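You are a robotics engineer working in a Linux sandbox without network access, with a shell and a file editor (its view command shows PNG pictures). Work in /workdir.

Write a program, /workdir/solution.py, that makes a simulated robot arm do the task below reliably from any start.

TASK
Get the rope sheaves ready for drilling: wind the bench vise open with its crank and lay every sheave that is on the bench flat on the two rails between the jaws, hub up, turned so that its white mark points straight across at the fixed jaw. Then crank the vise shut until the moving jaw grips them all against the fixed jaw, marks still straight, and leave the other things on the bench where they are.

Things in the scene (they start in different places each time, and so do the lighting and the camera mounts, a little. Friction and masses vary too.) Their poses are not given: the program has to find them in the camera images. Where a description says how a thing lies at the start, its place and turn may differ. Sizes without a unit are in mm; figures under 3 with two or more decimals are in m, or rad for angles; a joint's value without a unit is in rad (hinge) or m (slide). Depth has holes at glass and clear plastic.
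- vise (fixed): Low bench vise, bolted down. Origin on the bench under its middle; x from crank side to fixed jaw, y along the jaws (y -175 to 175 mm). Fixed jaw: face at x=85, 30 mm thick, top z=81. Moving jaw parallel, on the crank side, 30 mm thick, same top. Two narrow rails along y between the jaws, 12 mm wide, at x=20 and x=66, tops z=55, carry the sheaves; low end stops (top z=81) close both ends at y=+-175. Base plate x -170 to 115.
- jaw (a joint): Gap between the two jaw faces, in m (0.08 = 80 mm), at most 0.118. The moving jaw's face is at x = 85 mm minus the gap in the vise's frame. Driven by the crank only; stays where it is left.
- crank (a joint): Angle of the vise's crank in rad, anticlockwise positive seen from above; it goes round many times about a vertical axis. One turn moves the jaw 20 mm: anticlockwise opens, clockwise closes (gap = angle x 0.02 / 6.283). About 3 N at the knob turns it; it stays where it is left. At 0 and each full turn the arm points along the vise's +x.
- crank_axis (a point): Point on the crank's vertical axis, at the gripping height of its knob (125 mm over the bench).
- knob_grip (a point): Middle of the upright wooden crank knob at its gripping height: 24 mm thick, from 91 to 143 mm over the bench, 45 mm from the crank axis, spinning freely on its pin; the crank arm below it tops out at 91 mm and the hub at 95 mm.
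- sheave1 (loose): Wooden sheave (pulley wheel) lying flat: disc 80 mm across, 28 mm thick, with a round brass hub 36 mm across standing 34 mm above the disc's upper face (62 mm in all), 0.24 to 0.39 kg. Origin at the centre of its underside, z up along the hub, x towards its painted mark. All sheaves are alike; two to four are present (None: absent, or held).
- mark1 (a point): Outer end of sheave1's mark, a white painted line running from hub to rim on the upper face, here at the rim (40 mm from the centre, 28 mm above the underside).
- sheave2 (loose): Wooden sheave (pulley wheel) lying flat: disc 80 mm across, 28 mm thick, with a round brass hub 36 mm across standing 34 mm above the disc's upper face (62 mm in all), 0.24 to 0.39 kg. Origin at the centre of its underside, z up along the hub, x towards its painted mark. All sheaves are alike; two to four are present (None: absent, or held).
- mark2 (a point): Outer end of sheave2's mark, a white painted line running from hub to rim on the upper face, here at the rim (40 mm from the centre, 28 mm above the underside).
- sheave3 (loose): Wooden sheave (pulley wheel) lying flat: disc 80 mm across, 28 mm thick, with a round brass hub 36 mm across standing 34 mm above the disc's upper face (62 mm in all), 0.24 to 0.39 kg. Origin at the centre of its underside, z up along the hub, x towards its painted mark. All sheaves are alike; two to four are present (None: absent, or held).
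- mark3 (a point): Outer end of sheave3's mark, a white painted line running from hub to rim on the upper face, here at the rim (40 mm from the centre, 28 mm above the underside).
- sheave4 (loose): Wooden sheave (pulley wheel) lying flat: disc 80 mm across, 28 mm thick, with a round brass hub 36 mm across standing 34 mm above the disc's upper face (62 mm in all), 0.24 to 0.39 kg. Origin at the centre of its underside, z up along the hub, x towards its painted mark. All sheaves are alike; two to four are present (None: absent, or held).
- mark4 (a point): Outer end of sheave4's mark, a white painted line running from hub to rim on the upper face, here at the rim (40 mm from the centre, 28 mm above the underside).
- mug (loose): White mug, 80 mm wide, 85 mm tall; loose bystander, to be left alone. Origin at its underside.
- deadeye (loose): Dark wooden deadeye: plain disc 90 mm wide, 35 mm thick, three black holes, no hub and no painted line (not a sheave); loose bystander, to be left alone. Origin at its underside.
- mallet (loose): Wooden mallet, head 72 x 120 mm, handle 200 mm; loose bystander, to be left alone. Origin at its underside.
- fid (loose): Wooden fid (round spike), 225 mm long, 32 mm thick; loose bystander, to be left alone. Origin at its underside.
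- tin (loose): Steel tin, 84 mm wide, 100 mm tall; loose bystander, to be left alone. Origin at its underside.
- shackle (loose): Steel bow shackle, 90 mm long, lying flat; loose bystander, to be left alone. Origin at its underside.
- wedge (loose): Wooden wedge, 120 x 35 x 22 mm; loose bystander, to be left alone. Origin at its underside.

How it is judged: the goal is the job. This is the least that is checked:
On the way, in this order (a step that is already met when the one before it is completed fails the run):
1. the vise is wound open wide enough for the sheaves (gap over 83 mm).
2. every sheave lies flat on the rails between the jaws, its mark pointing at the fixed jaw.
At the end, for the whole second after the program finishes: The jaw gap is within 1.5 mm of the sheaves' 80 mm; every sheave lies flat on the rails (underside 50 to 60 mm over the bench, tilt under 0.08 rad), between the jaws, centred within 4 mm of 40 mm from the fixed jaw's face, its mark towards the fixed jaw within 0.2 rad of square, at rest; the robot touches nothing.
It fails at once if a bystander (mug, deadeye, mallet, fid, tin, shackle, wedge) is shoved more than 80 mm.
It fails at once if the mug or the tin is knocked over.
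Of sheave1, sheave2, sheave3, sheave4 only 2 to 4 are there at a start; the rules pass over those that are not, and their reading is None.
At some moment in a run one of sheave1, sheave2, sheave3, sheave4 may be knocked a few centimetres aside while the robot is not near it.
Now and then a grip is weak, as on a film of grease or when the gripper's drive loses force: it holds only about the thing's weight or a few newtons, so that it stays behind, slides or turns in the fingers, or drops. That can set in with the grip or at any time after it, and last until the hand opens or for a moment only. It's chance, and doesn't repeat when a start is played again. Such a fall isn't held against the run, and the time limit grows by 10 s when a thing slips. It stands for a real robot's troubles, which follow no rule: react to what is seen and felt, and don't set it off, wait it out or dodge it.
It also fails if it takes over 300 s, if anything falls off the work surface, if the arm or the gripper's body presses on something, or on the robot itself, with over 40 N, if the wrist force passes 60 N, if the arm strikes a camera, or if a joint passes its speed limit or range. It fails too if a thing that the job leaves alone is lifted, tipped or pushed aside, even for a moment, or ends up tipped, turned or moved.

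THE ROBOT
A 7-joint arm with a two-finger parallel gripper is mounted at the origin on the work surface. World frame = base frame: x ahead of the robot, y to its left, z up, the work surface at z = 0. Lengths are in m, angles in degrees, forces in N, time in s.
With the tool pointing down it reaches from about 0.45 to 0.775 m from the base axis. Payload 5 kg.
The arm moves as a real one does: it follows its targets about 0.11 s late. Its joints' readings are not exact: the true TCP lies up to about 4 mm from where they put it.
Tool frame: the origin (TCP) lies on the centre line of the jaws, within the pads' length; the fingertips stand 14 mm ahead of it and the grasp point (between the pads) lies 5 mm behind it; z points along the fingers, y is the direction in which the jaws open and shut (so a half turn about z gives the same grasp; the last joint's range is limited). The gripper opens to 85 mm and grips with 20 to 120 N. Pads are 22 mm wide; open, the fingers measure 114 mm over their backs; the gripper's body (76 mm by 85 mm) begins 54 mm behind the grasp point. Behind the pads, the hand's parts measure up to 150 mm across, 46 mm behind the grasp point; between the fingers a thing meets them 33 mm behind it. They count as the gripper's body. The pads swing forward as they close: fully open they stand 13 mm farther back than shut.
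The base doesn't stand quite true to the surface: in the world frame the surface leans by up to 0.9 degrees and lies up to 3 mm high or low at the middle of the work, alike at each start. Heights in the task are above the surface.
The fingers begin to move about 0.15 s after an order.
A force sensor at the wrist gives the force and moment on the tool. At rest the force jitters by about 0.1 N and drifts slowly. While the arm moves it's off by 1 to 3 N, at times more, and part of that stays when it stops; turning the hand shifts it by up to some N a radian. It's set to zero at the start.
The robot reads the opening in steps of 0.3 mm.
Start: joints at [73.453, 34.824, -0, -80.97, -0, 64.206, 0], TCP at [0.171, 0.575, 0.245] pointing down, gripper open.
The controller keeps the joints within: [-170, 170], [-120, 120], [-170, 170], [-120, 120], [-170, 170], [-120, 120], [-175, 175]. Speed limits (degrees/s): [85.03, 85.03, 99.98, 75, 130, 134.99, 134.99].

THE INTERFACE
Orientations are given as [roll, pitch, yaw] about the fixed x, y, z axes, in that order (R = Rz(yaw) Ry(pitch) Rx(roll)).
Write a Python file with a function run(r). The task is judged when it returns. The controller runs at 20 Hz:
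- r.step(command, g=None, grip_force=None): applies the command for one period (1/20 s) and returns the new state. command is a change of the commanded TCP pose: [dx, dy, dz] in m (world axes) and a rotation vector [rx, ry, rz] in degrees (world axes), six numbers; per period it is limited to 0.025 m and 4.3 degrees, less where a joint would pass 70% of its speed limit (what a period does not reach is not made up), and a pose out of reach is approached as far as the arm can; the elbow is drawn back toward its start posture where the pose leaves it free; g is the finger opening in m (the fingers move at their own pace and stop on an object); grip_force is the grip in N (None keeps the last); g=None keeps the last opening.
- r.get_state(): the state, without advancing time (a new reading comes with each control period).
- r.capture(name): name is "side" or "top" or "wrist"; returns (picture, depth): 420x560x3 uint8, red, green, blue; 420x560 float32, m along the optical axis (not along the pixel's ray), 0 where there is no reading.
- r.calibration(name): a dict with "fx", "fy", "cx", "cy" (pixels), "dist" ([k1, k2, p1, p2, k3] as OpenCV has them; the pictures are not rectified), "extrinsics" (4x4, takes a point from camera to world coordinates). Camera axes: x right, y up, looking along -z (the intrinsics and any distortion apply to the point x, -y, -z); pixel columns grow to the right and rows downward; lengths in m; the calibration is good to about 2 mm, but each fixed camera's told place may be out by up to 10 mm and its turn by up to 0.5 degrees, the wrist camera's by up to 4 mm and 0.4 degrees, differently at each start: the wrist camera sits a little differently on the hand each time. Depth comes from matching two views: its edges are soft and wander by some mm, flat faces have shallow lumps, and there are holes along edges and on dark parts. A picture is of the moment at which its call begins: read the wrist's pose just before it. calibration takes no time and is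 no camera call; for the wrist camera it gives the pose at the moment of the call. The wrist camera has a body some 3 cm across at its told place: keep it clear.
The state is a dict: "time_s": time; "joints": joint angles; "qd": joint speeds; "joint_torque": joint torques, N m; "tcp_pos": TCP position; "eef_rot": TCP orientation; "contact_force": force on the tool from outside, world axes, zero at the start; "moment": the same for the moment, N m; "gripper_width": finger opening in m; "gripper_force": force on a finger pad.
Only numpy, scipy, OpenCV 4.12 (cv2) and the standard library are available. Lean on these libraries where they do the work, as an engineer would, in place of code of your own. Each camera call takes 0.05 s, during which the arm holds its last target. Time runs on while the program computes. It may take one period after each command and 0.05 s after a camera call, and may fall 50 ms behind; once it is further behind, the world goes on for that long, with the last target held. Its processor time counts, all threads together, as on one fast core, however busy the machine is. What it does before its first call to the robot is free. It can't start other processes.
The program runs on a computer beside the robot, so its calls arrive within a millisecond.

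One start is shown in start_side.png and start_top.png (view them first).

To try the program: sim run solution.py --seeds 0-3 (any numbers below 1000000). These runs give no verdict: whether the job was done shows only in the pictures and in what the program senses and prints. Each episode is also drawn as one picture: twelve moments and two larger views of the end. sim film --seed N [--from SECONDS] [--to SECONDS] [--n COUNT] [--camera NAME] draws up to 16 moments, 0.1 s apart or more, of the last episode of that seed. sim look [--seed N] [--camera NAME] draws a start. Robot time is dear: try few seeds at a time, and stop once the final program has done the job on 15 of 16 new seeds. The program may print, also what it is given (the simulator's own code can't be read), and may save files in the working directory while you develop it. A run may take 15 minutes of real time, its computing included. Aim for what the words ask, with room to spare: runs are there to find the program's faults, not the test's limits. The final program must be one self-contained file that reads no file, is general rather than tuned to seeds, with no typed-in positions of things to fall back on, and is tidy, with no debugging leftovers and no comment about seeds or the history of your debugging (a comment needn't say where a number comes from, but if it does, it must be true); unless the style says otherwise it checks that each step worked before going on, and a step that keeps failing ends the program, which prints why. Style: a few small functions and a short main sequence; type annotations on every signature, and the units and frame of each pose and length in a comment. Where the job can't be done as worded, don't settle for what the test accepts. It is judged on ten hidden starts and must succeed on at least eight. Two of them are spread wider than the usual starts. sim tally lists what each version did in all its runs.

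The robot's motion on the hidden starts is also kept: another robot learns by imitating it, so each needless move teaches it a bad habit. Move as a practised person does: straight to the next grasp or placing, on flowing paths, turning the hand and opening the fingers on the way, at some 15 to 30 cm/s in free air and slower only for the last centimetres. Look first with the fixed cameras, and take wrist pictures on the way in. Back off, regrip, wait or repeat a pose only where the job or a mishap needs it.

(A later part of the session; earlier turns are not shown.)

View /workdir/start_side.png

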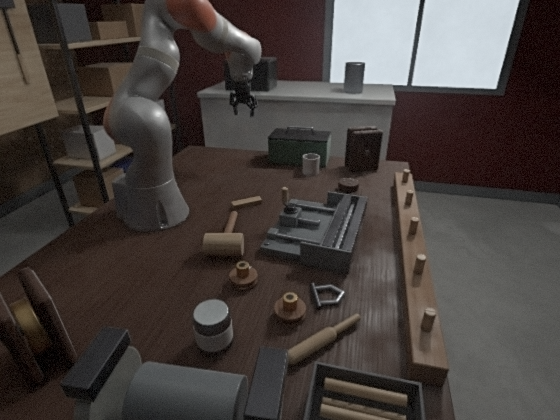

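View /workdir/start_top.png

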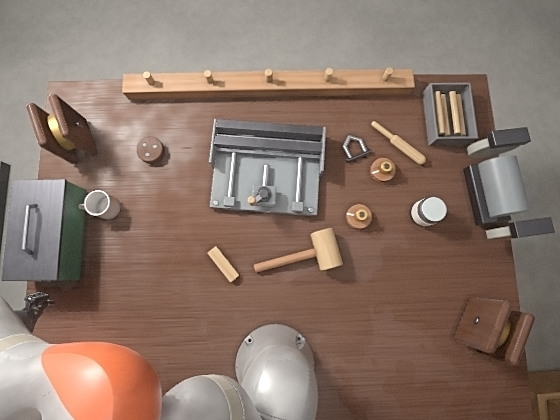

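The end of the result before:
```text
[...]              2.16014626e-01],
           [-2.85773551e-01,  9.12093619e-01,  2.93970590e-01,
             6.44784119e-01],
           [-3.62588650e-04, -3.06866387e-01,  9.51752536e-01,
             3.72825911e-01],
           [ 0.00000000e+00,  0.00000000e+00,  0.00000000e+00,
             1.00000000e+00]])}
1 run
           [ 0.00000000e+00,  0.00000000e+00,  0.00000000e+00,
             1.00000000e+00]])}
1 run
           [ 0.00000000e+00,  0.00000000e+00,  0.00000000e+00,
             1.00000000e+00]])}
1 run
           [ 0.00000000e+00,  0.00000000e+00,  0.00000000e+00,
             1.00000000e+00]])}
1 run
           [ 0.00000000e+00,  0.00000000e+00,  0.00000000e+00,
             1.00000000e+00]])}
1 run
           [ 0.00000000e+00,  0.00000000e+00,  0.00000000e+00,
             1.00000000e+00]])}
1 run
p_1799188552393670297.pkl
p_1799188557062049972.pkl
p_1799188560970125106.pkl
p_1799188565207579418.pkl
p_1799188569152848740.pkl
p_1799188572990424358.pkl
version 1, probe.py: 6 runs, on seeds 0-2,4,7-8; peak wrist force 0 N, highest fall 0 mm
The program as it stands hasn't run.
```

```bash
cd /workdir; cat > viz.py <<'E'
import numpy as np,cv2,pickle,glob
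def cloud(c,d):
    K=np.array([[c['fx'],0,c['cx']],[0,c['fy'],c['cy']],[0,0,1]])
    u,v=np.meshgrid(np.arange(560.),np.arange(420.))
    n=cv2.undistortPoints(np.dstack([u,v]).reshape(-1,1,2),K,c['dist']).reshape(420,560,2)
    P=np.dstack([n[...,0]*d,-n[...,1]*d,-d]);E=c['extrinsics']
    return P@E[:3,:3].T+E[:3,3]
def hcol(z,d,lo=-.01,hi=.15):
    h=cv2.applyColorMap(np.clip((z-lo)/(hi-lo)*255,0,255).astype('u1'),cv2.COLORMAP_TURBO);h[d==0]=0;return h
if __name__=='__main__':
    rows=[]
    for f in sorted(glob.glob('d/p_*')):
        o=pickle.load(open(f,'rb'))
        for n in ('top','side','wrist'):
            c,im,d=o[n];P=cloud(c,d)
            m=(d>0)&(abs(P[...,2])<.025)&(P[...,0]>.2)&(P[...,0]<.8)&(abs(P[...,1])<.6);Q=P[m]
            for t in (.01,.005,.004,.004):
                A=np.c_[Q[:,0]-.55,Q[:,1],np.ones(len(Q))];k=np.linalg.lstsq(A,Q[:,2])[0];e=Q[:,2]-A@k;Q=Q[abs(e)<t*2]
            print(n,k.round(4),e.std().round(4))
        c,im,d=o['top'];P=cloud(c,d)
        print((d-o['top2'][2])[250:300,300:400].std())
        rows.append(np.hstack([cv2.resize(a[110:280,120:440],None,fx=3,fy=3,interpolation=cv2.INTER_CUBIC) for a in (im[...,::-1],hcol(P[...,2],d))]))
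    cv2.imwrite('m.png',np.vstack(rows[:3]))
    o=pickle.load(open(sorted(glob.glob('d/p_*'))[0],'rb'))
    cv2.imwrite('m2.png',np.vstack([np.hstack([o[n][1][...,::-1],hcol(cloud(o[n][0],o[n][2])[...,2],o[n][2])]) for n in ('wrist','side')]))
E
python3 viz.py
```

View /workdir/m.png

View /workdir/m2.png

```text
top [-0.0027 -0.0106  0.0002] 0.003
side [-0.0093 -0.0088 -0.0036] 0.0026
wrist [-0.0061 -0.0126 -0.0018] 0.0012
0.14810583
top [-0.004  -0.0052 -0.0044] 0.0031
side [-0.0053 -0.0132 -0.0044] 0.0028
wrist [-0.001  -0.0146  0.0013] 0.0013
0.1395681
top [ 0.0026 -0.0107  0.0066] 0.0031
side [ 0.0074 -0.0087  0.0015] 0.0026
wrist [ 0.0035 -0.0136  0.0016] 0.0011
0.1415101
top [-0.0043 -0.0122 -0.0064] 0.0031
side [-0.0058 -0.0079 -0.0002] 0.0029
wrist [-0.0014 -0.0135 -0.0036] 0.0011
0.15521044
top [ 0.0054 -0.0135 -0.0031] 0.0031
side [-0.0023 -0.0108  0.001 ] 0.0027
wrist [ 0.0002 -0.0172  0.0044] 0.0012
0.18045086
top [-0.0002 -0.0128  0.0035] 0.0031
side [-0.0034 -0.0153  0.0004] 0.0028
wrist [ 0.0039 -0.0147  0.0043] 0.0012
0.16825277
```

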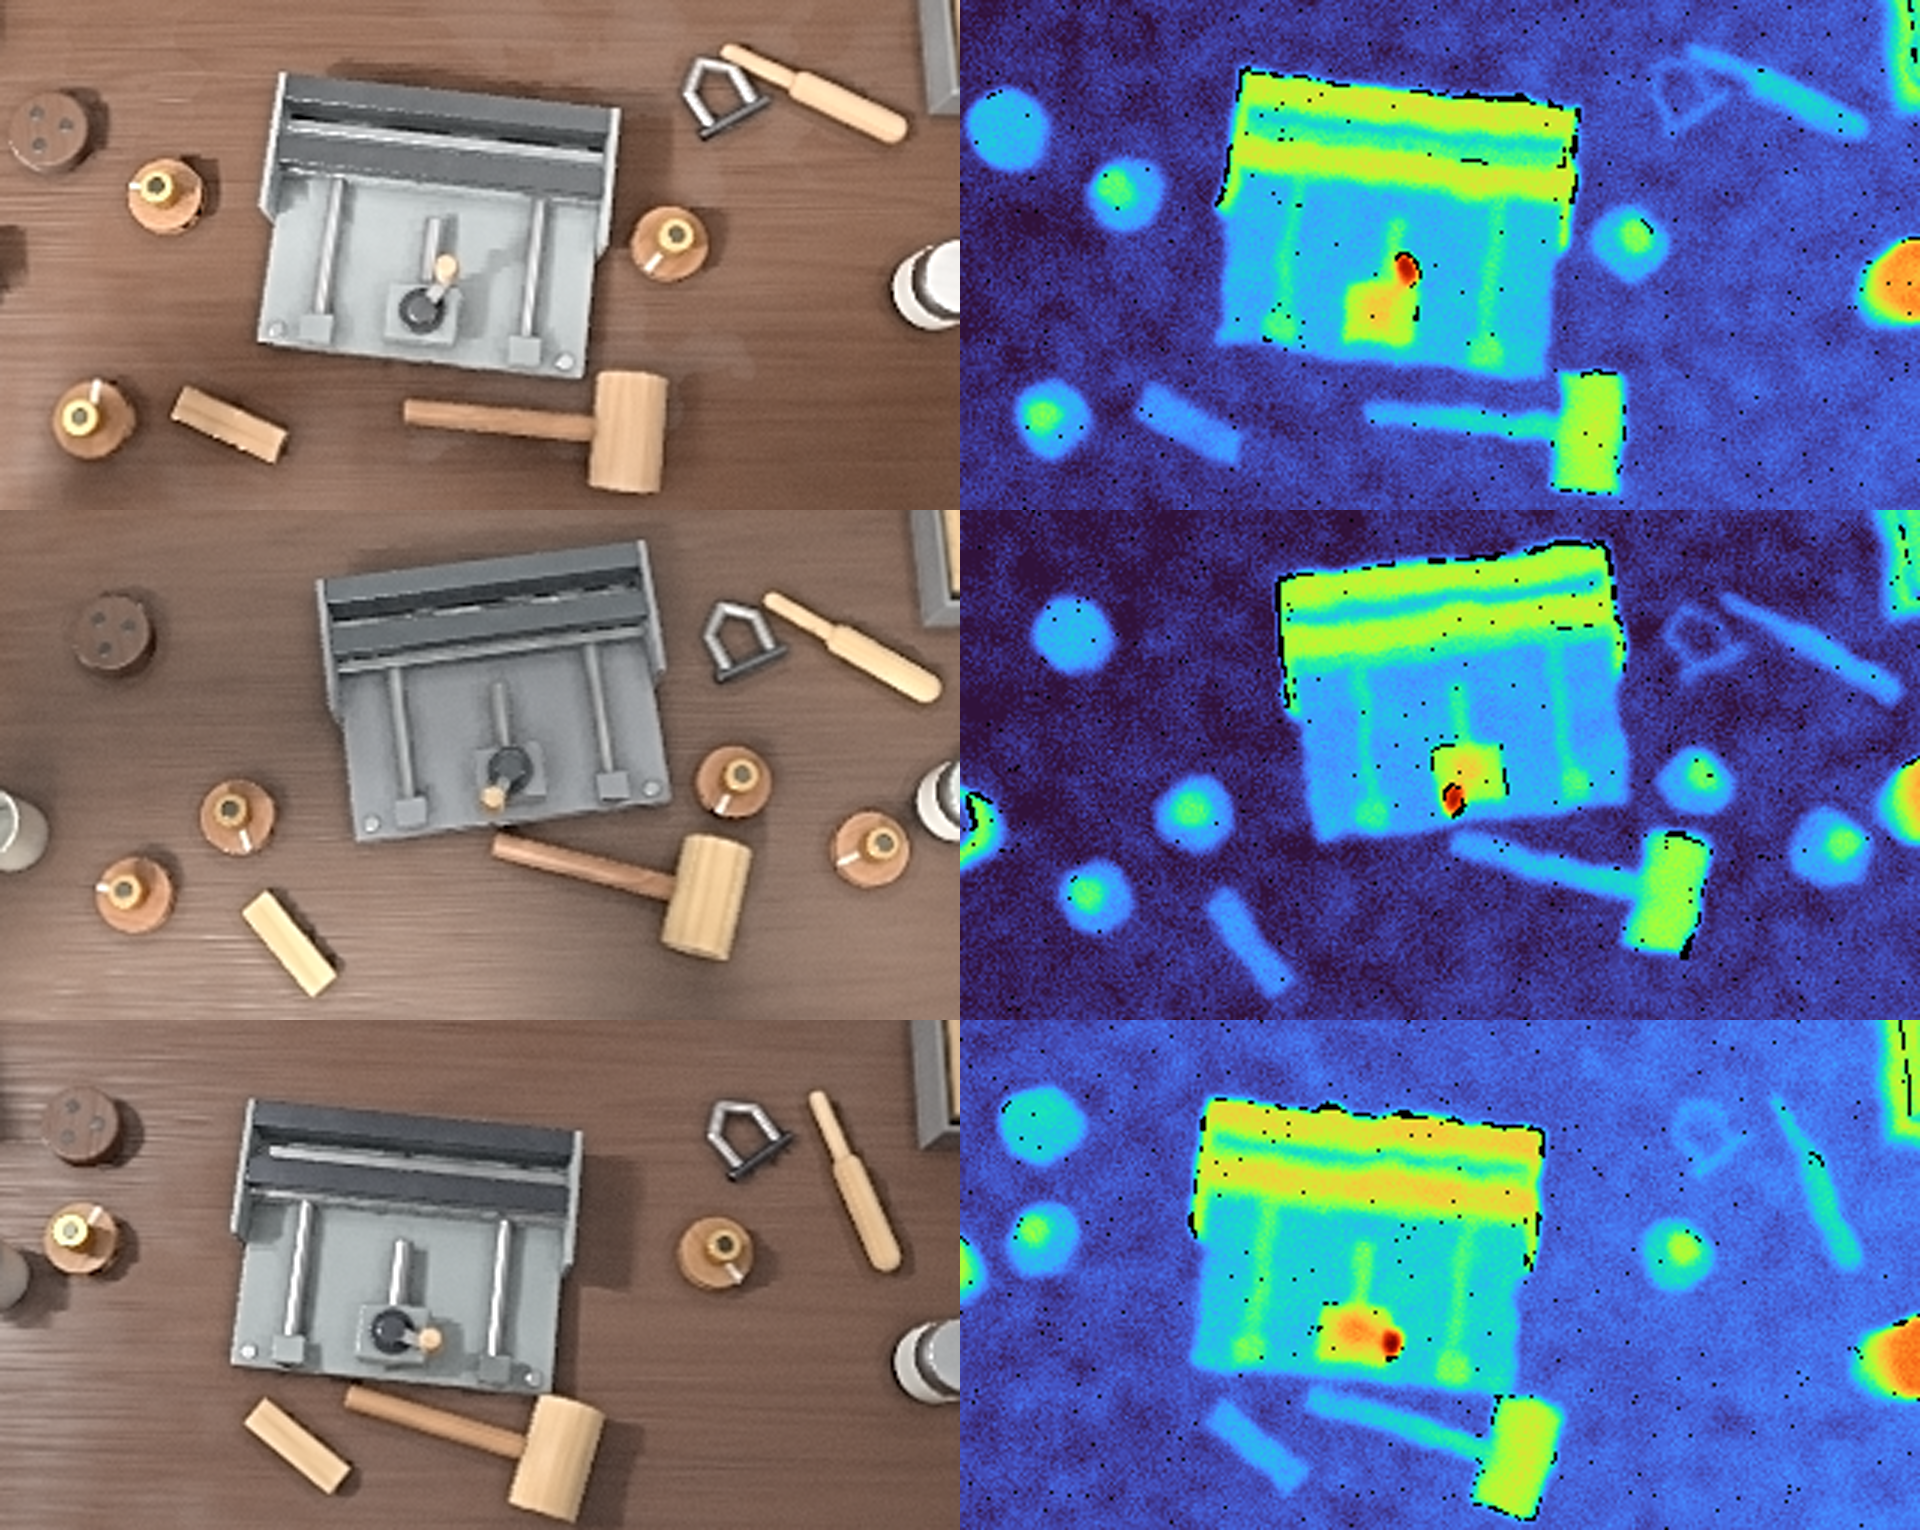

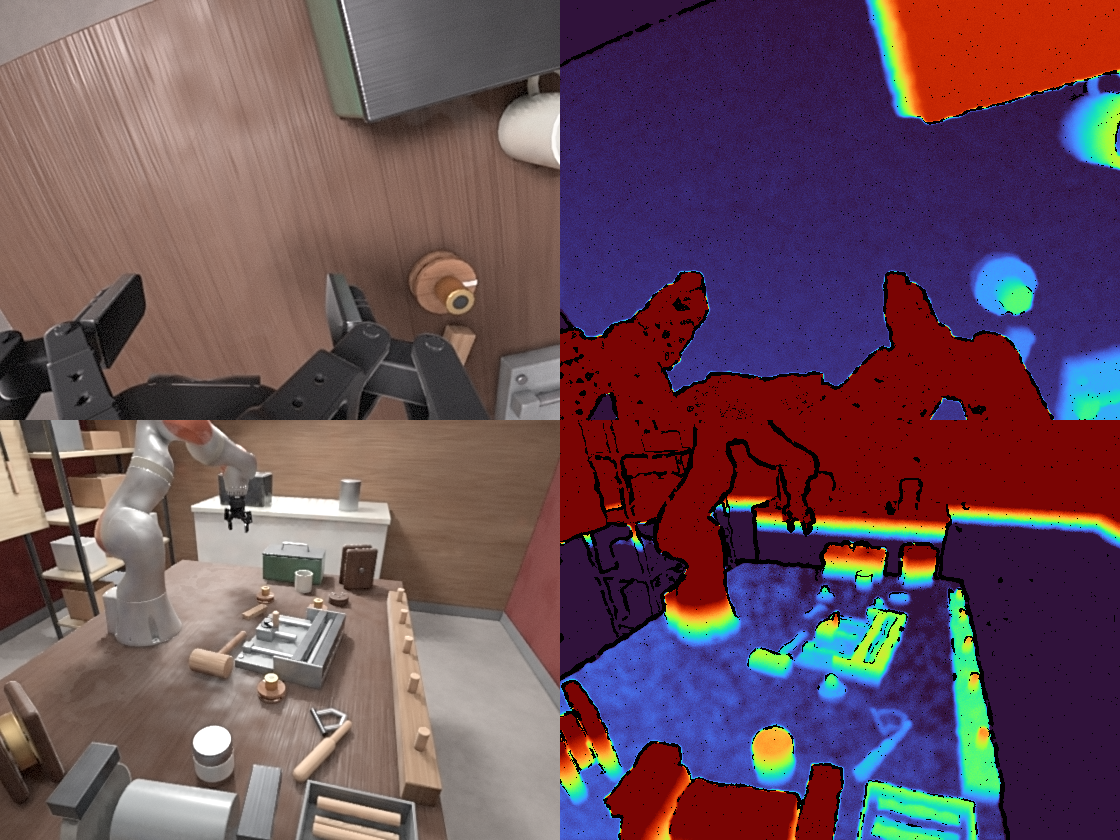

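```bash
cd /workdir; python3 -c "
from viz import *
for f in sorted(glob.glob('d/p_*')):
    o=pickle.load(open(f,'rb'));print(o['wrist'][0]['extrinsics'][:3,2:].T.round(4).tolist(),o['wrist'][0]['fx'])
o=pickle.load(open(sorted(glob.glob('d/p_*'))[1],'rb'))
c,im,d=o['top'];P=cloud(c,d)
for u,v in [(492,797),(510,765),(480,572),(230,808),(122,890),(742,775),(882,845)]: print(P[110+(v-510)//3,120+u//3].round(3))
a=d-o['top2'][2];m=(d>0)&(o['top2'][2]>0);print(a[250:300,300:400][m[250:300,300:400]].std())
"
cat > probe2.py <<'E'
import numpy as np, pickle, time
def run(r):
    s=r.get_state(); cur=np.r_[s['tcp_pos'],s['eef_rot'][2]]; log=[]; pics=[]
    def snap(n='wrist'): pics.append((r.get_state(),r.calibration(n))+tuple(r.capture(n)))
    def step(p,g=None):
        nonlocal cur
        d=p-cur; s=r.step([d[0],d[1],d[2],0,0,d[3]],g); cur=p.copy(); log.append((cur,s))
    def go(p,T,g=None,at=()):
        a=cur.copy();p=np.array(p);n=int(T*20)
        for i in range(1,n+1):
            t=i/n; step(a+(p-a)*(3*t*t-2*t**3),g)
            if i in [int(x*n) for x in at]: snap()
        for i in range(6): step(p,g)
        snap()
    snap('top')
    go([.48,-.02,.25,8],3.2,.05,at=(.7,.85))
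    go([.48,-.02,.19,8],.6)
    c=cur.copy()
    for i in range(1,61):
        a=2*np.pi*i/40; step(c+[.045-.045*np.cos(a),.045*np.sin(a),0,0])
    go([.64,-.03,.32,8],1.2)
    go([.66,.10,.16,8],1.2)
    go([.48,.22,.16,90],1.8,at=(.75,))
    go([.48,.22,.10,90],.6)
    pickle.dump((log,pics),open('d/survey.pkl','wb'))
E
```

```text
[[0.088, 0.294, 0.9518], [0.216, 0.6448, 0.3728]] 317.0367400378288
[[0.088, 0.294, 0.9518], [0.216, 0.6448, 0.3728]] 317.0367400378288
[[0.088, 0.294, 0.9518], [0.216, 0.6448, 0.3728]] 317.0367400378288
[[0.088, 0.294, 0.9518], [0.216, 0.6448, 0.3728]] 317.0367400378288
[[0.088, 0.294, 0.9518], [0.216, 0.6448, 0.3728]] 317.0367400378288
[[0.088, 0.294, 0.9518], [0.216, 0.6448, 0.3728]] 317.0367400378288
[ 0.474 -0.026  0.139]
[ 0.514 -0.046  0.094]
[ 0.739 -0.02   0.072]
[0.482 0.256 0.054]
[0.398 0.37  0.05 ]
[ 0.506 -0.295  0.063]
[ 0.429 -0.443  0.058]
0.0037452914
```

```bash
cd /workdir; ls d; [ -f d/survey.pkl ] || sim run probe2.py --seeds 1; python3 -c "
from viz import *
log,pics=pickle.load(open('d/survey.pkl','rb'))
R=[np.vstack([im[...,::-1],hcol(cloud(c,d)[...,2],d)]) for s,c,im,d in pics[1:]]
print(len(R))
cv2.imwrite('m.png',np.hstack(R[:4]));cv2.imwrite('m2.png',np.hstack([R[4],R[5],R[6],R[8]]))
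np.set_printoptions(precision=4,suppress=True,linewidth=200)
for c,s in log[::4]: print(round(s['time_s'],2),c,s['tcp_pos']-c[:3],s['eef_rot'].round(2),s['contact_force'].round(1),round(s['gripper_width'],4))
"
```

View /workdir/m.png

View /workdir/m2.png

```text
p_1799188552393670297.pkl
p_1799188557062049972.pkl
p_1799188560970125106.pkl
p_1799188565207579418.pkl
p_1799188569152848740.pkl
p_1799188572990424358.pkl
seed 1: ran (15.2 s)
  peaks (forces smoothed over 0.04 s; joint_speed as a share of its limit): {'wrist_N': 4.16, 'joint_speed': 0.39}
seed 1 drawn, picture: /workdir/pics/film_7_1.png
1 run
9
0.1 [ 0.1711  0.5747  0.2453 73.4071] [-0.0002  0.0004  0.    ] [180.    -0.    73.45] [0.  0.2 0.1] 0.0855
0.3 [ 0.1762  0.5648  0.2454 72.3184] [-0.0032  0.006  -0.0001] [-179.99   -0.     72.98] [-0.4  0.9  0.1] 0.0732
0.5 [ 0.1875  0.5431  0.2456 69.9354] [-0.006   0.0116 -0.0001] [-180.      0.     71.21] [-0.5  1.5  0.5] 0.0499
0.7 [ 0.2039  0.5114  0.2458 66.4497] [-0.0084  0.0163 -0.0001] [-180.      0.     68.24] [-0.1  0.5 -1. ] 0.0499
0.9 [ 0.2247  0.4715  0.2461 62.0532] [-0.0103  0.0202 -0.0001] [180.    -0.    64.27] [-0.6  0.7 -0. ] 0.0499
1.1 [ 0.2489  0.425   0.2465 56.9376] [-0.0118  0.0233 -0.0001] [179.99  -0.    59.49] [-1.8  0.3 -0.1] 0.0499
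1.3 [ 0.2755  0.3736  0.2469 51.2946] [-0.0129  0.0255 -0.0001] [179.99  -0.    54.09] [-1.2  0.1  1.5] 0.0499
1.5 [ 0.3038  0.3193  0.2473 45.316 ] [-0.0135  0.0268 -0.0001] [179.99   0.    48.26] [-0.9 -0.2 -0.2] 0.0499
1.7 [ 0.3327  0.2636  0.2478 39.1937] [-0.0137  0.0273 -0.0001] [179.99  -0.    42.18] [-1.9 -0.8 -0.5] 0.0499
1.9 [ 0.3614  0.2084  0.2482 33.1192] [-0.0135  0.0269 -0.0002] [179.99  -0.    36.07] [-0.9  0.3  1.3] 0.0499
2.1 [ 0.3889  0.1553  0.2486 27.2845] [-0.013   0.0258 -0.0002] [-180.    -0.    30.1] [-1.2 -0.1 -0.2] 0.0499
2.35 [ 0.4144  0.1062  0.249  21.8812] [-0.0081  0.0159 -0.0001] [179.99  -0.01  23.6 ] [-1.6  0.4  0.6] 0.0499
2.55 [ 0.437   0.0627  0.2493 17.1012] [-0.0104  0.0207 -0.0001] [-180.     -0.     19.35] [-1.5  0.  -0.8] 0.0499
2.75 [ 0.4557  0.0267  0.2496 13.1361] [-0.0086  0.017  -0.0001] [180.     0.    14.98] [-1.6 -0.9  1.3] 0.0499
3.0 [ 0.4697 -0.0002  0.2498 10.1778] [-0.006   0.0117 -0.0001] [-180.      0.01   11.45] [-2.6 -0.2 -0.2] 0.0499
3.2 [ 0.478  -0.0162  0.25    8.418 ] [-0.0035  0.0067 -0.    ] [179.99   0.     9.15] [-0.8 -0.7 -0.8] 0.0499
3.4 [ 0.48 -0.02  0.25  8.  ] [-0.0004  0.0008  0.    ] [180.    -0.     8.08] [-1.5 -0.8  0.1] 0.0499
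3.6 [ 0.48 -0.02  0.25  8.  ] [0. 0. 0.] [180.  -0.   8.] [-1.8  0.  -0.1] 0.0499
3.85 [ 0.48   -0.02    0.2406  8.    ] [0.0001 0.     0.0072] [180.    -0.02   8.  ] [-1.7  0.3  1.1] 0.0499
4.05 [ 0.48   -0.02    0.2126  8.    ] [0.0002 0.     0.0142] [180.    -0.02   8.  ] [-1.7  0.7  0.6] 0.0499
4.25 [ 0.48   -0.02    0.1912  8.    ] [-0.      0.      0.0085] [180.     0.01   8.  ] [-1.8 -0.8 -1.4] 0.0499
4.45 [ 0.48 -0.02  0.19  8.  ] [-0.      0.      0.0002] [-180.      0.01    8.  ] [-2.  -0.1 -0.2] 0.0499
4.7 [ 0.4806 -0.013   0.19    8.    ] [-0.0005 -0.0068 -0.    ] [-180.    0.    8.] [-2.  -3.  -0.2] 0.0499
4.9 [0.4932 0.0118 0.19   8.    ] [-0.0075 -0.0113  0.    ] [180.     0.01   7.99] [-2.8  0.3 -0. ] 0.0499
5.1 [0.518  0.0244 0.19   8.    ] [-0.0127 -0.0047  0.0001] [-180.      0.      8.01] [-2.4  1.2 -0.1] 0.0499
5.3 [0.5454 0.0201 0.19   8.    ] [-0.013   0.0038  0.    ] [-180.     -0.      8.02] [-2.   0.4  0.3] 0.0499
5.5 [0.5651 0.0004 0.19   8.    ] [-0.0084  0.0108  0.    ] [-180.     -0.      8.02] [-1.3  0.2  0.1] 0.0499
5.7 [ 0.5694 -0.027   0.19    8.    ] [-0.0005  0.0136 -0.    ] [180.    -0.     8.01] [-1.3 -0.1 -0.6] 0.0499
5.9 [ 0.5568 -0.0518  0.19    8.    ] [ 0.0076  0.0113 -0.    ] [180.    -0.     7.99] [-1.5 -0.1 -0.2] 0.0499
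6.1 [ 0.532  -0.0644  0.19    8.    ] [ 0.0128  0.0046 -0.    ] [179.99  -0.     7.99] [-1.5 -0.6  0.2] 0.0499
6.3 [ 0.5046 -0.0601  0.19    8.    ] [ 0.0131 -0.0038  0.    ] [179.99   0.     7.97] [-1.6 -1.2 -0.4] 0.0499
6.5 [ 0.4849 -0.0404  0.19    8.    ] [ 0.0085 -0.0107  0.0001] [180.     0.     7.97] [-2.2 -1.3 -0.4] 0.0499
6.7 [ 0.4806 -0.013   0.19    8.    ] [ 0.0006 -0.0136  0.    ] [-180.      0.01    7.99] [-3.9 -1.8  0.5] 0.0499
6.9 [0.4932 0.0118 0.19   8.    ] [-0.0075 -0.0113  0.    ] [-180.      0.01    8.  ] [-2.7  0.2 -0.4] 0.0499
7.1 [0.518  0.0244 0.19   8.    ] [-0.0127 -0.0047  0.0001] [-180.      0.01    8.01] [-2.7  1.2  0.3] 0.0499
7.3 [0.5454 0.0201 0.19   8.    ] [-0.0131  0.0038  0.    ] [-180.      0.      8.02] [-1.9 -0.1 -0.5] 0.0499
7.5 [0.5651 0.0004 0.19   8.    ] [-0.0084  0.0108 -0.    ] [-180.     -0.      8.02] [-1.2  0.2  0.8] 0.0499
7.7 [ 0.5704 -0.0201  0.1907  8.    ] [-0.0014  0.0068 -0.0007] [180.    -0.01   8.  ] [-1.4 -2.9  0. ] 0.0499
7.9 [ 0.5778 -0.0211  0.2046  8.    ] [-0.0045  0.0007 -0.0082] [-179.99    0.02    7.98] [-2.5 -0.1 -0.7] 0.0499
8.1 [ 0.5921 -0.0232  0.2311  8.    ] [-0.0074  0.0011 -0.0138] [-180.      0.02    8.  ] [-2.8  0.2 -0.1] 0.0499
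8.3 [ 0.6094 -0.0256  0.2631  8.    ] [-0.0084  0.0012 -0.0158] [-180.      0.01    8.  ] [-2.7  0.9  0.7] 0.0499
8.5 [ 0.6256 -0.0279  0.2933  8.    ] [-0.0075  0.0011 -0.0142] [-180.     -0.01    8.  ] [-1.6 -0.1 -0.1] 0.0499
8.7 [ 0.637  -0.0296  0.3144  8.    ] [-0.0048  0.0007 -0.0091] [179.99  -0.02   8.  ] [-1.4 -0.2  0.1] 0.0499
8.9 [ 0.64 -0.03  0.32  8.  ] [-0.0006  0.0001 -0.0012] [180.    -0.02   8.  ] [-1.7 -0.3  0.5] 0.0499
9.1 [ 0.64 -0.03  0.32  8.  ] [ 0.  0. -0.] [-180.    0.    8.] [-1.9 -0.1 -0.1] 0.0499
9.35 [ 0.6409 -0.0244  0.3131  8.    ] [-0.0006 -0.0043  0.0053] [179.99  -0.01   7.99] [-2.2 -1.4  1.2] 0.0499
9.55 [ 0.6441 -0.0033  0.2871  8.    ] [-0.0016 -0.0115  0.0142] [179.99  -0.02   7.98] [-1.7 -0.2  1.3] 0.0499
9.75 [0.6488 0.0269 0.25   8.    ] [-0.0022 -0.0153  0.0187] [179.99  -0.     7.98] [-1.9 -0.4  1.2] 0.0499
9.95 [0.6537 0.0589 0.2106 8.    ] [-0.0022 -0.0154  0.019 ] [-179.99   -0.01    8.  ] [-1.9  0.  -0.7] 0.0499
10.15 [0.6578 0.0854 0.1779 8.    ] [-0.0018 -0.012   0.0149] [-180.      0.01    8.01] [-1.7  0.   0.7] 0.0499
10.35 [0.6599 0.0993 0.1608 8.    ] [-0.0009 -0.0052  0.0065] [-180.      0.02    8.02] [-1.3  0.4 -0.9] 0.0499
10.55 [0.66 0.1  0.16 8.  ] [-0.0001 -0.0001  0.0001] [-180.      0.01    8.01] [-1.7  0.  -0.2] 0.0499
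10.8 [0.6596 0.1003 0.16   8.1863] [ 0.0004 -0.0003  0.    ] [-180.    0.    8.] [-1.7 -0.1  0. ] 0.0499
11.0 [ 0.6505  0.1063  0.16   12.306 ] [ 0.0054 -0.0037 -0.    ] [179.99   0.     9.87] [-1.2 -1.2  0.3] 0.0499
11.2 [ 0.6319  0.1188  0.16   20.8125] [ 0.0099 -0.0066 -0.    ] [180.     0.    16.35] [-1.4 -0.2  0.6] 0.0499
11.4 [ 0.6065  0.1356  0.16   32.3561] [ 0.0129 -0.0085  0.    ] [180.    -0.    26.52] [-0.3 -0.8 -1.4] 0.0499
11.6 [ 0.5775  0.155   0.16   45.5868] [ 0.0144 -0.0096 -0.    ] [-180.      0.     39.04] [-2.1 -0.3 -0.2] 0.0499
11.8 [ 0.5477  0.1749  0.16   59.1551] [ 0.0146 -0.0096  0.    ] [-180.     -0.     52.56] [0.  0.6 0.2] 0.0499
12.0 [ 0.5201  0.1932  0.16   71.711 ] [ 0.0132 -0.0087 -0.    ] [-179.99    0.     65.72] [ 0.9 -1.  -0.6] 0.0499
12.25 [ 0.4978  0.2082  0.16   81.9047] [ 0.0089 -0.0059  0.    ] [180.     0.    77.84] [ 0.9 -0.1  0.2] 0.0499
12.45 [ 0.4835  0.2176  0.16   88.3866] [ 0.0061 -0.004   0.    ] [-180.     -0.     85.61] [0.  0.7 0.5] 0.0499
12.65 [ 0.48  0.22  0.16 90.  ] [ 0.0008 -0.0004  0.0001] [180.    -0.    89.61] [-0.1  0.9  0.4] 0.0499
12.85 [ 0.48  0.22  0.16 90.  ] [0.     0.0001 0.    ] [180.    -0.    89.99] [0.4 0.5 0.1] 0.0499
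13.1 [ 0.48    0.22    0.1506 90.    ] [0.0001 0.0001 0.0072] [179.98  -0.01  90.  ] [0.2 0.9 1.7] 0.0499
13.3 [ 0.48    0.22    0.1226 90.    ] [0.0002 0.0001 0.0142] [179.98  -0.01  90.  ] [1.  1.1 0.7] 0.0499
13.5 [ 0.48    0.22    0.1012 90.    ] [-0.      0.      0.0085] [-179.99    0.     90.  ] [-0.1  0.5 -1.1] 0.0499
13.7 [ 0.48  0.22  0.1  90.  ] [-0.0001 -0.0001  0.0002] [-179.98    0.01   90.  ] [ 0.4  0.3 -0.4] 0.0499
```

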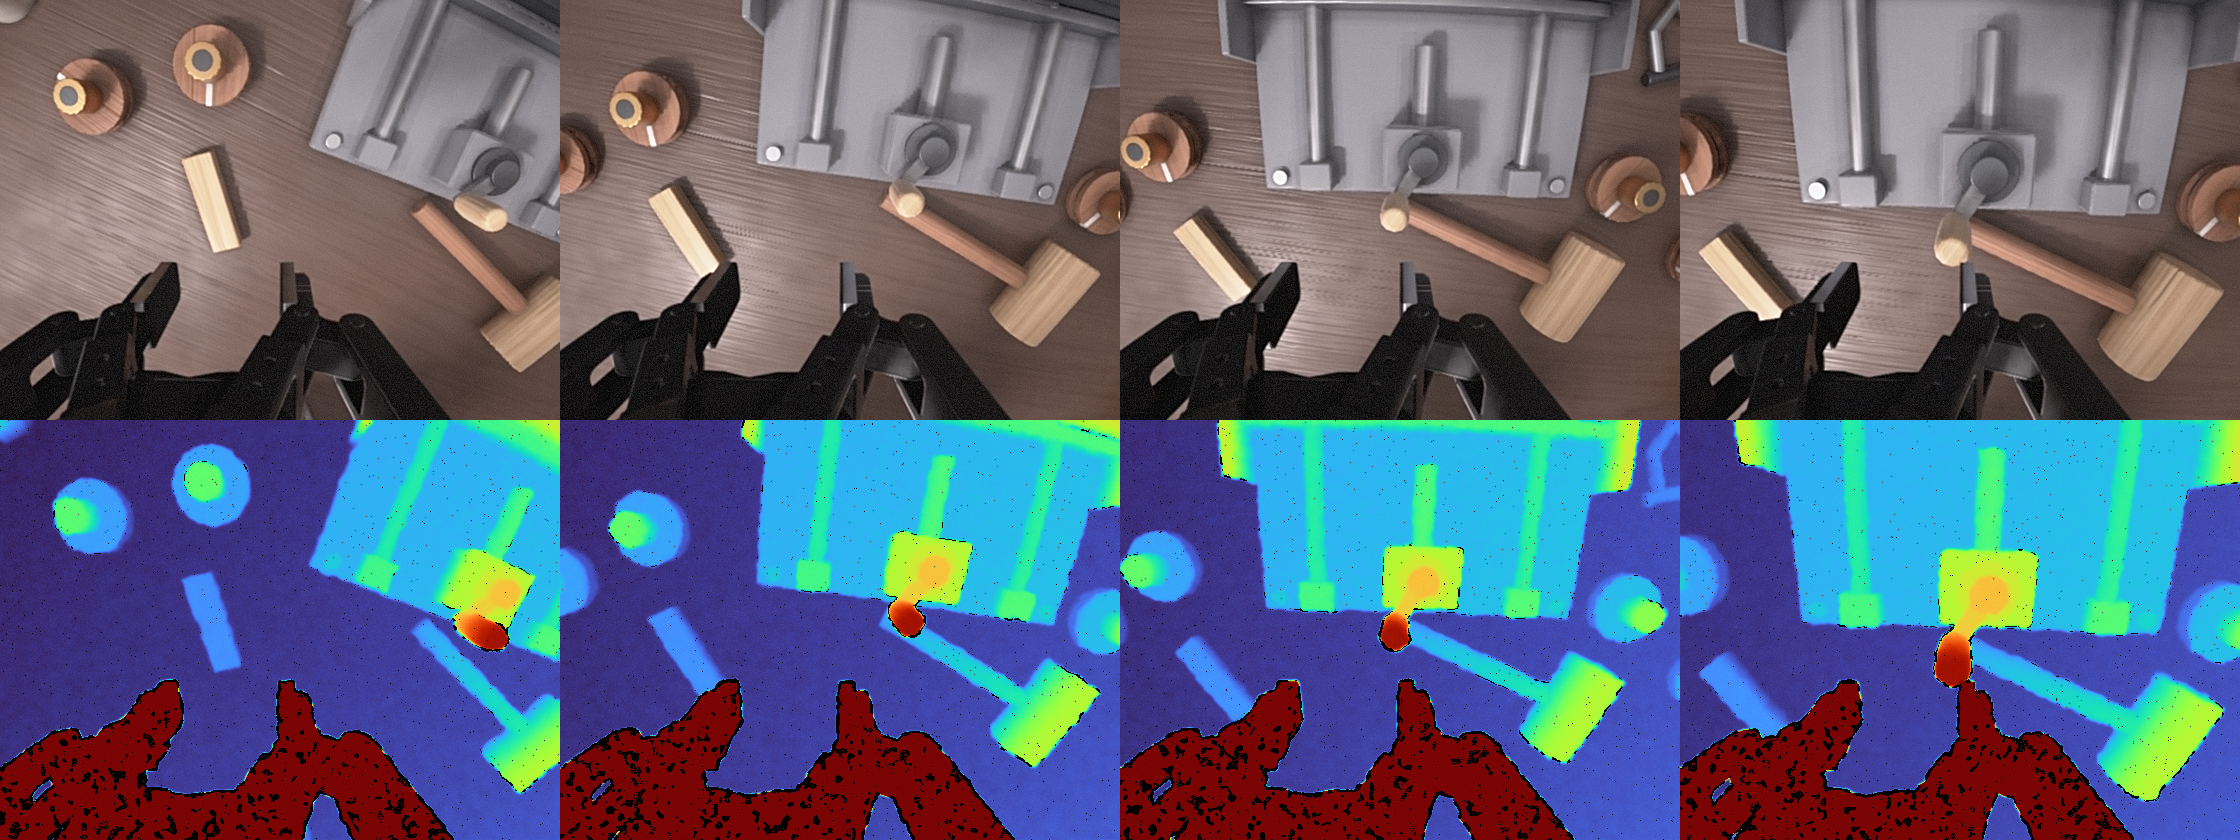

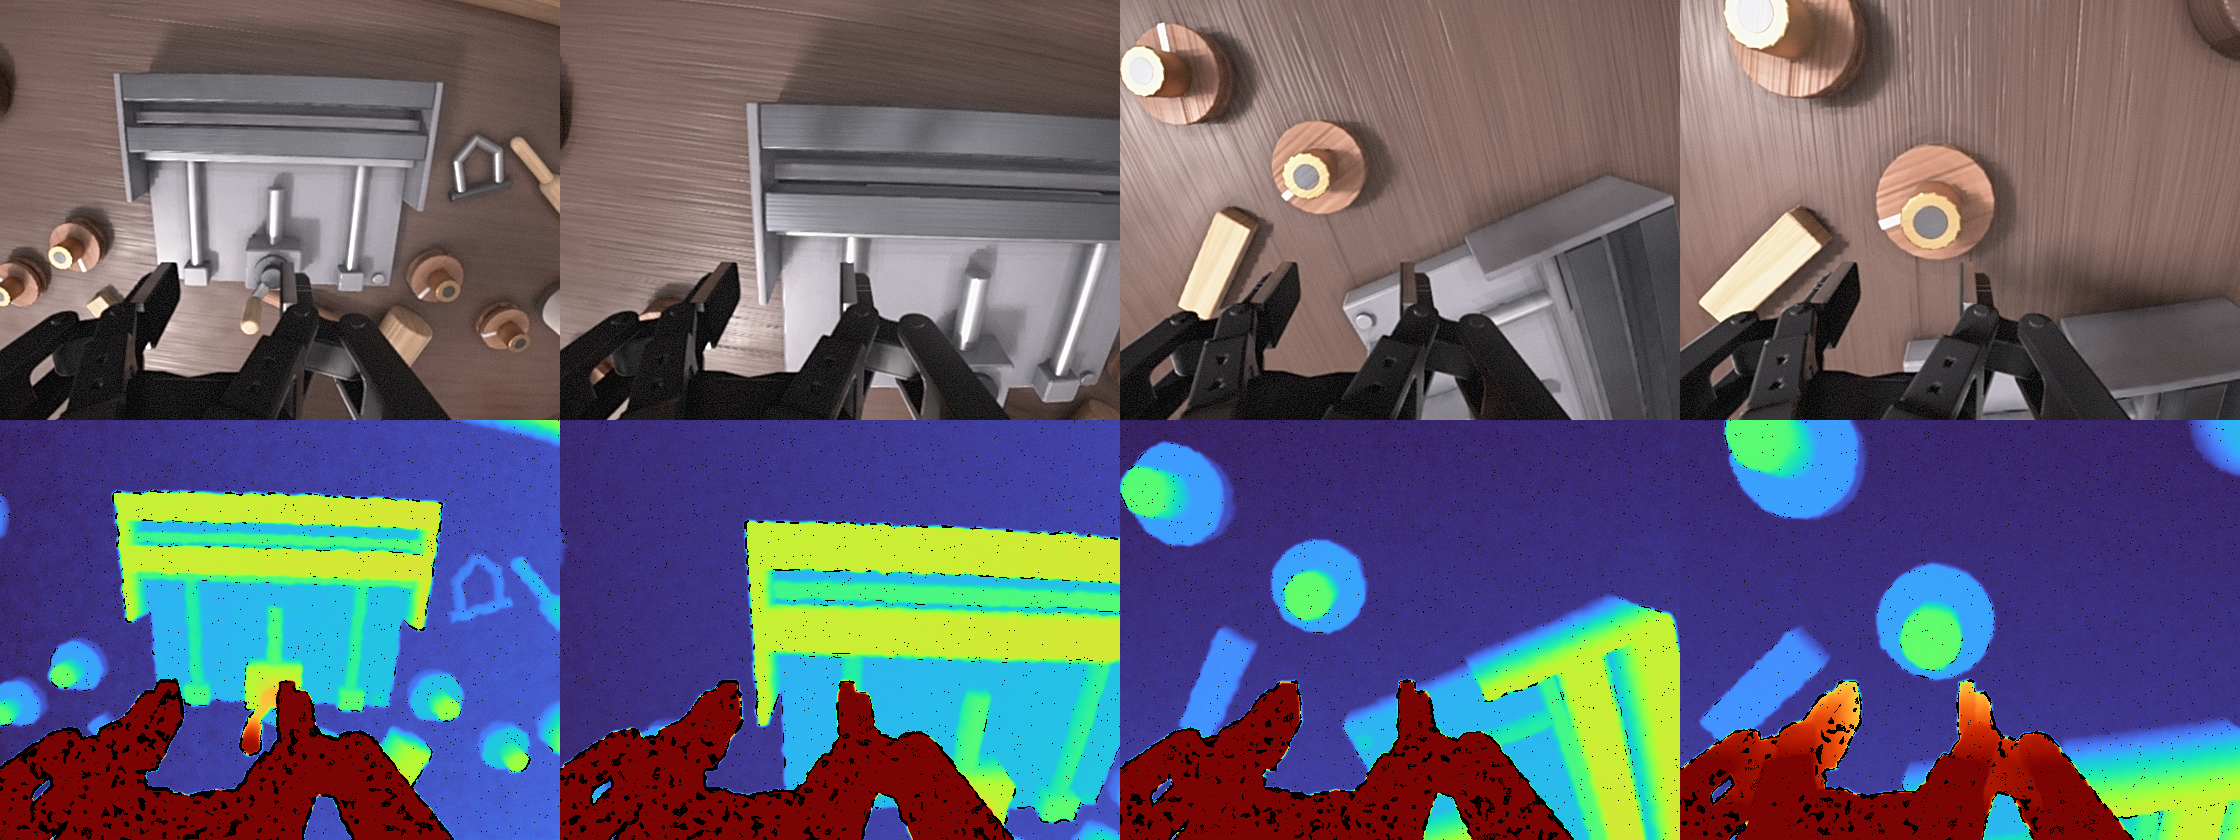

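```bash
cd /workdir; cat > geo.py <<'E'
from viz import *
log,pics=pickle.load(open('d/survey.pkl','rb'))
def lev(c,d):
    P=cloud(c,d);m=(d>0)&(abs(P[...,2])<.012);Q=P[m]
    for t in (.005,.003,.002,.002):
        A=np.c_[Q[:,:2],np.ones(len(Q))];k=np.linalg.lstsq(A,Q[:,2])[0];e=Q[:,2]-A@k;Q=Q[abs(e)<t]
    print(k.round(4),(k@[.55,0,1]).round(4))
    h=P[...,2]-P[...,:2]@k[:2]-k[2]
    return np.dstack([P[...,0]+h*k[0],P[...,1]+h*k[1],h])
s,c,im,d=pics[5];P=lev(c,d)
m=(d>0)&(abs(P[...,2]-.081)<.004)&(P[...,0]>.565)&(abs(P[...,1])<.26)
R=cv2.minAreaRect(P[m][:,:2].astype('f4')*1000);print(R)
a=np.radians(R[2] if R[2]<45 else R[2]-90);M=np.array([[np.cos(a),-np.sin(a)],[np.sin(a),np.cos(a)]])
L=P[m][:,:2]@M;o=np.array([np.percentile(L[:,0],99.5)-.115,(np.percentile(L[:,1],.3)+np.percentile(L[:,1],99.7))/2])
out=[]
for i in (5,3,6,2):
    s,c,im,d=pics[i];P=lev(c,d);ok=(d>.17);L=P[ok][:,:2]@M-o;z=P[ok][:,2]
    for nm,lo,hi in (('knob',.134,.15),('hub',.0925,.098),('box',.07,.082)):
        q=L[(z>lo)&(z<hi)&(L[:,0]<-.07)&(abs(L[:,1])<.06)&((L[:,0]>-.16)|(nm!='hub'))]
        if len(q):print(i,nm,np.median(q,0).round(4),np.percentile(q,[1,99],axis=0).round(4).tolist())
    I=np.zeros((700,900,3),'u1');J=I.copy();k=np.argsort(z);col=hcol(P[...,2],d)[ok]
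    for (x,y),cc,c2 in zip(L[k],col[k],im[ok][k]):
        u,v=int(450-y*2000),int(260-x*2000)
        if 0<u<899 and 0<v<699:I[v-1:v+2,u-1:u+2]=cc
    for x in range(-200,140,20): cv2.line(I,(0,260-2*x),(900,260-2*x),(255,255,255) if x%100==0 else (90,90,90))
    for y in range(-200,220,20): cv2.line(I,(450-2*y,0),(450-2*y,700),(255,255,255) if y%100==0 else (90,90,90))
    out.append(I)
    for nm,x,y in (('plate',-.06,.06),('box',-.11,.027),('hub',-.132,0),('rod',-.06,.11),('blk',-.155,.11),('screw',-.07,0),('jaw',.1,.1)):
        q=z[np.hypot(L[:,0]-x,L[:,1]-y)<.004]
        if len(q):print(nm,np.median(q).round(4),end=' ')
    print()
cv2.imwrite('m.png',np.vstack([np.hstack(out[:2]),np.hstack(out[2:])]))
# fingers in tool frame
from scipy.spatial.transform import Rotation as Ro
for f in sorted(glob.glob('d/p_*')):
    o=pickle.load(open(f,'rb'));c,im,d=o['wrist'];s=o['s']
    T=(cloud(c,d)-s['tcp_pos'])@Ro.from_euler('xyz',s['eef_rot'],degrees=True).as_matrix()
    T=T[(d>0)&(d<.2)]
    for sg in (1,-1):
        q=T[(sg*T[:,1]>.03)&(T[:,2]>-.03)&(T[:,2]<-.008)&(abs(T[:,0])<.006)]
        q2=T[(sg*T[:,1]>.03)&(T[:,2]>-.03)&(T[:,2]<-.008)]
        q3=T[(sg*T[:,1]>.02)&(sg*T[:,1]<.04)&(T[:,2]<-.05)&(T[:,2]>-.075)&(T[:,0]>.005)]
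        print(len(q),np.median(q[:,1]).round(4),np.percentile(q2[:,0],[3,90]).round(4),np.median(q3[:,0]).round(4),end=' | ')
    print()
E
python3 geo.py
```

View /workdir/m.png

```text
[-0.0037 -0.0131  0.002 ] -0.0
((684.814697265625, -41.12376403808594), (147.28211975097656, 365.7586364746094), 6.563841342926025)
[-0.0037 -0.0131  0.002 ] -0.0
5 knob [-0.1572  0.0236] [[-0.1725, -0.009], [-0.1501, 0.0337]]
5 hub [-0.1224  0.0045] [[-0.156, -0.0261], [-0.1022, 0.0293]]
5 box [-0.105   0.0147] [[-0.161, -0.0343], [-0.0924, 0.0359]]
plate 0.0296 box 0.0749 hub 0.0937 rod 0.0486 blk 0.0546 screw 0.0556 jaw 0.0808 
[-0.0034 -0.0113  0.0012] -0.0007
3 knob [-0.1581  0.0257] [[-0.1701, 0.0154], [-0.1492, 0.0355]]
3 hub [-0.1237  0.0023] [[-0.1521, -0.0107], [-0.1107, 0.0236]]
3 box [-0.1145  0.001 ] [[-0.1508, -0.0338], [-0.0947, 0.038]]
plate 0.0299 box 0.0754 hub 0.0953 rod 0.0492 blk 0.0551 screw 0.056 
[-0.0031 -0.0133  0.002 ] 0.0003
6 hub [-0.1069  0.002 ] [[-0.1294, -0.0168], [-0.0764, 0.0565]]
6 box [-0.0997 -0.0213] [[-0.1318, -0.0365], [-0.0884, 0.0063]]
plate 0.0299 screw 0.0555 jaw 0.0811 
[-0.0038 -0.0111  0.0011] -0.001
2 knob [-0.1599  0.0277] [[-0.2272, 0.016], [-0.1514, 0.04]]
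2 hub [-0.1236  0.0032] [[-0.1526, -0.01], [-0.1105, 0.0268]]
2 box [-0.1166  0.0114] [[-0.152, -0.0332], [-0.0948, 0.0387]]
plate 0.0299 box 0.075 hub 0.0952 rod 0.0488 blk 0.055 screw 0.0559 
439 0.0449 [-0.0165  0.0101] 0.0158 | 693 -0.0412 [-0.0158  0.0099] 0.0156 | 
325 0.0407 [-0.0154  0.0107] 0.0163 | 744 -0.0452 [-0.0159  0.0105] 0.0164 | 
518 0.0526 [-0.0146  0.0094] 0.015 | 854 -0.0421 [-0.0169  0.0096] 0.0152 | 
220 0.0435 [-0.0258  0.013 ] 0.0186 | 761 -0.0424 [-0.0112  0.0125] 0.0184 | 
214 0.042 [-0.0153  0.0124] 0.0182 | 770 -0.0433 [-0.0101  0.0121] 0.018 | 
248 0.0415 [-0.0115  0.0114] 0.0171 | 705 -0.0437 [-0.0127  0.0115] 0.0173 |
```

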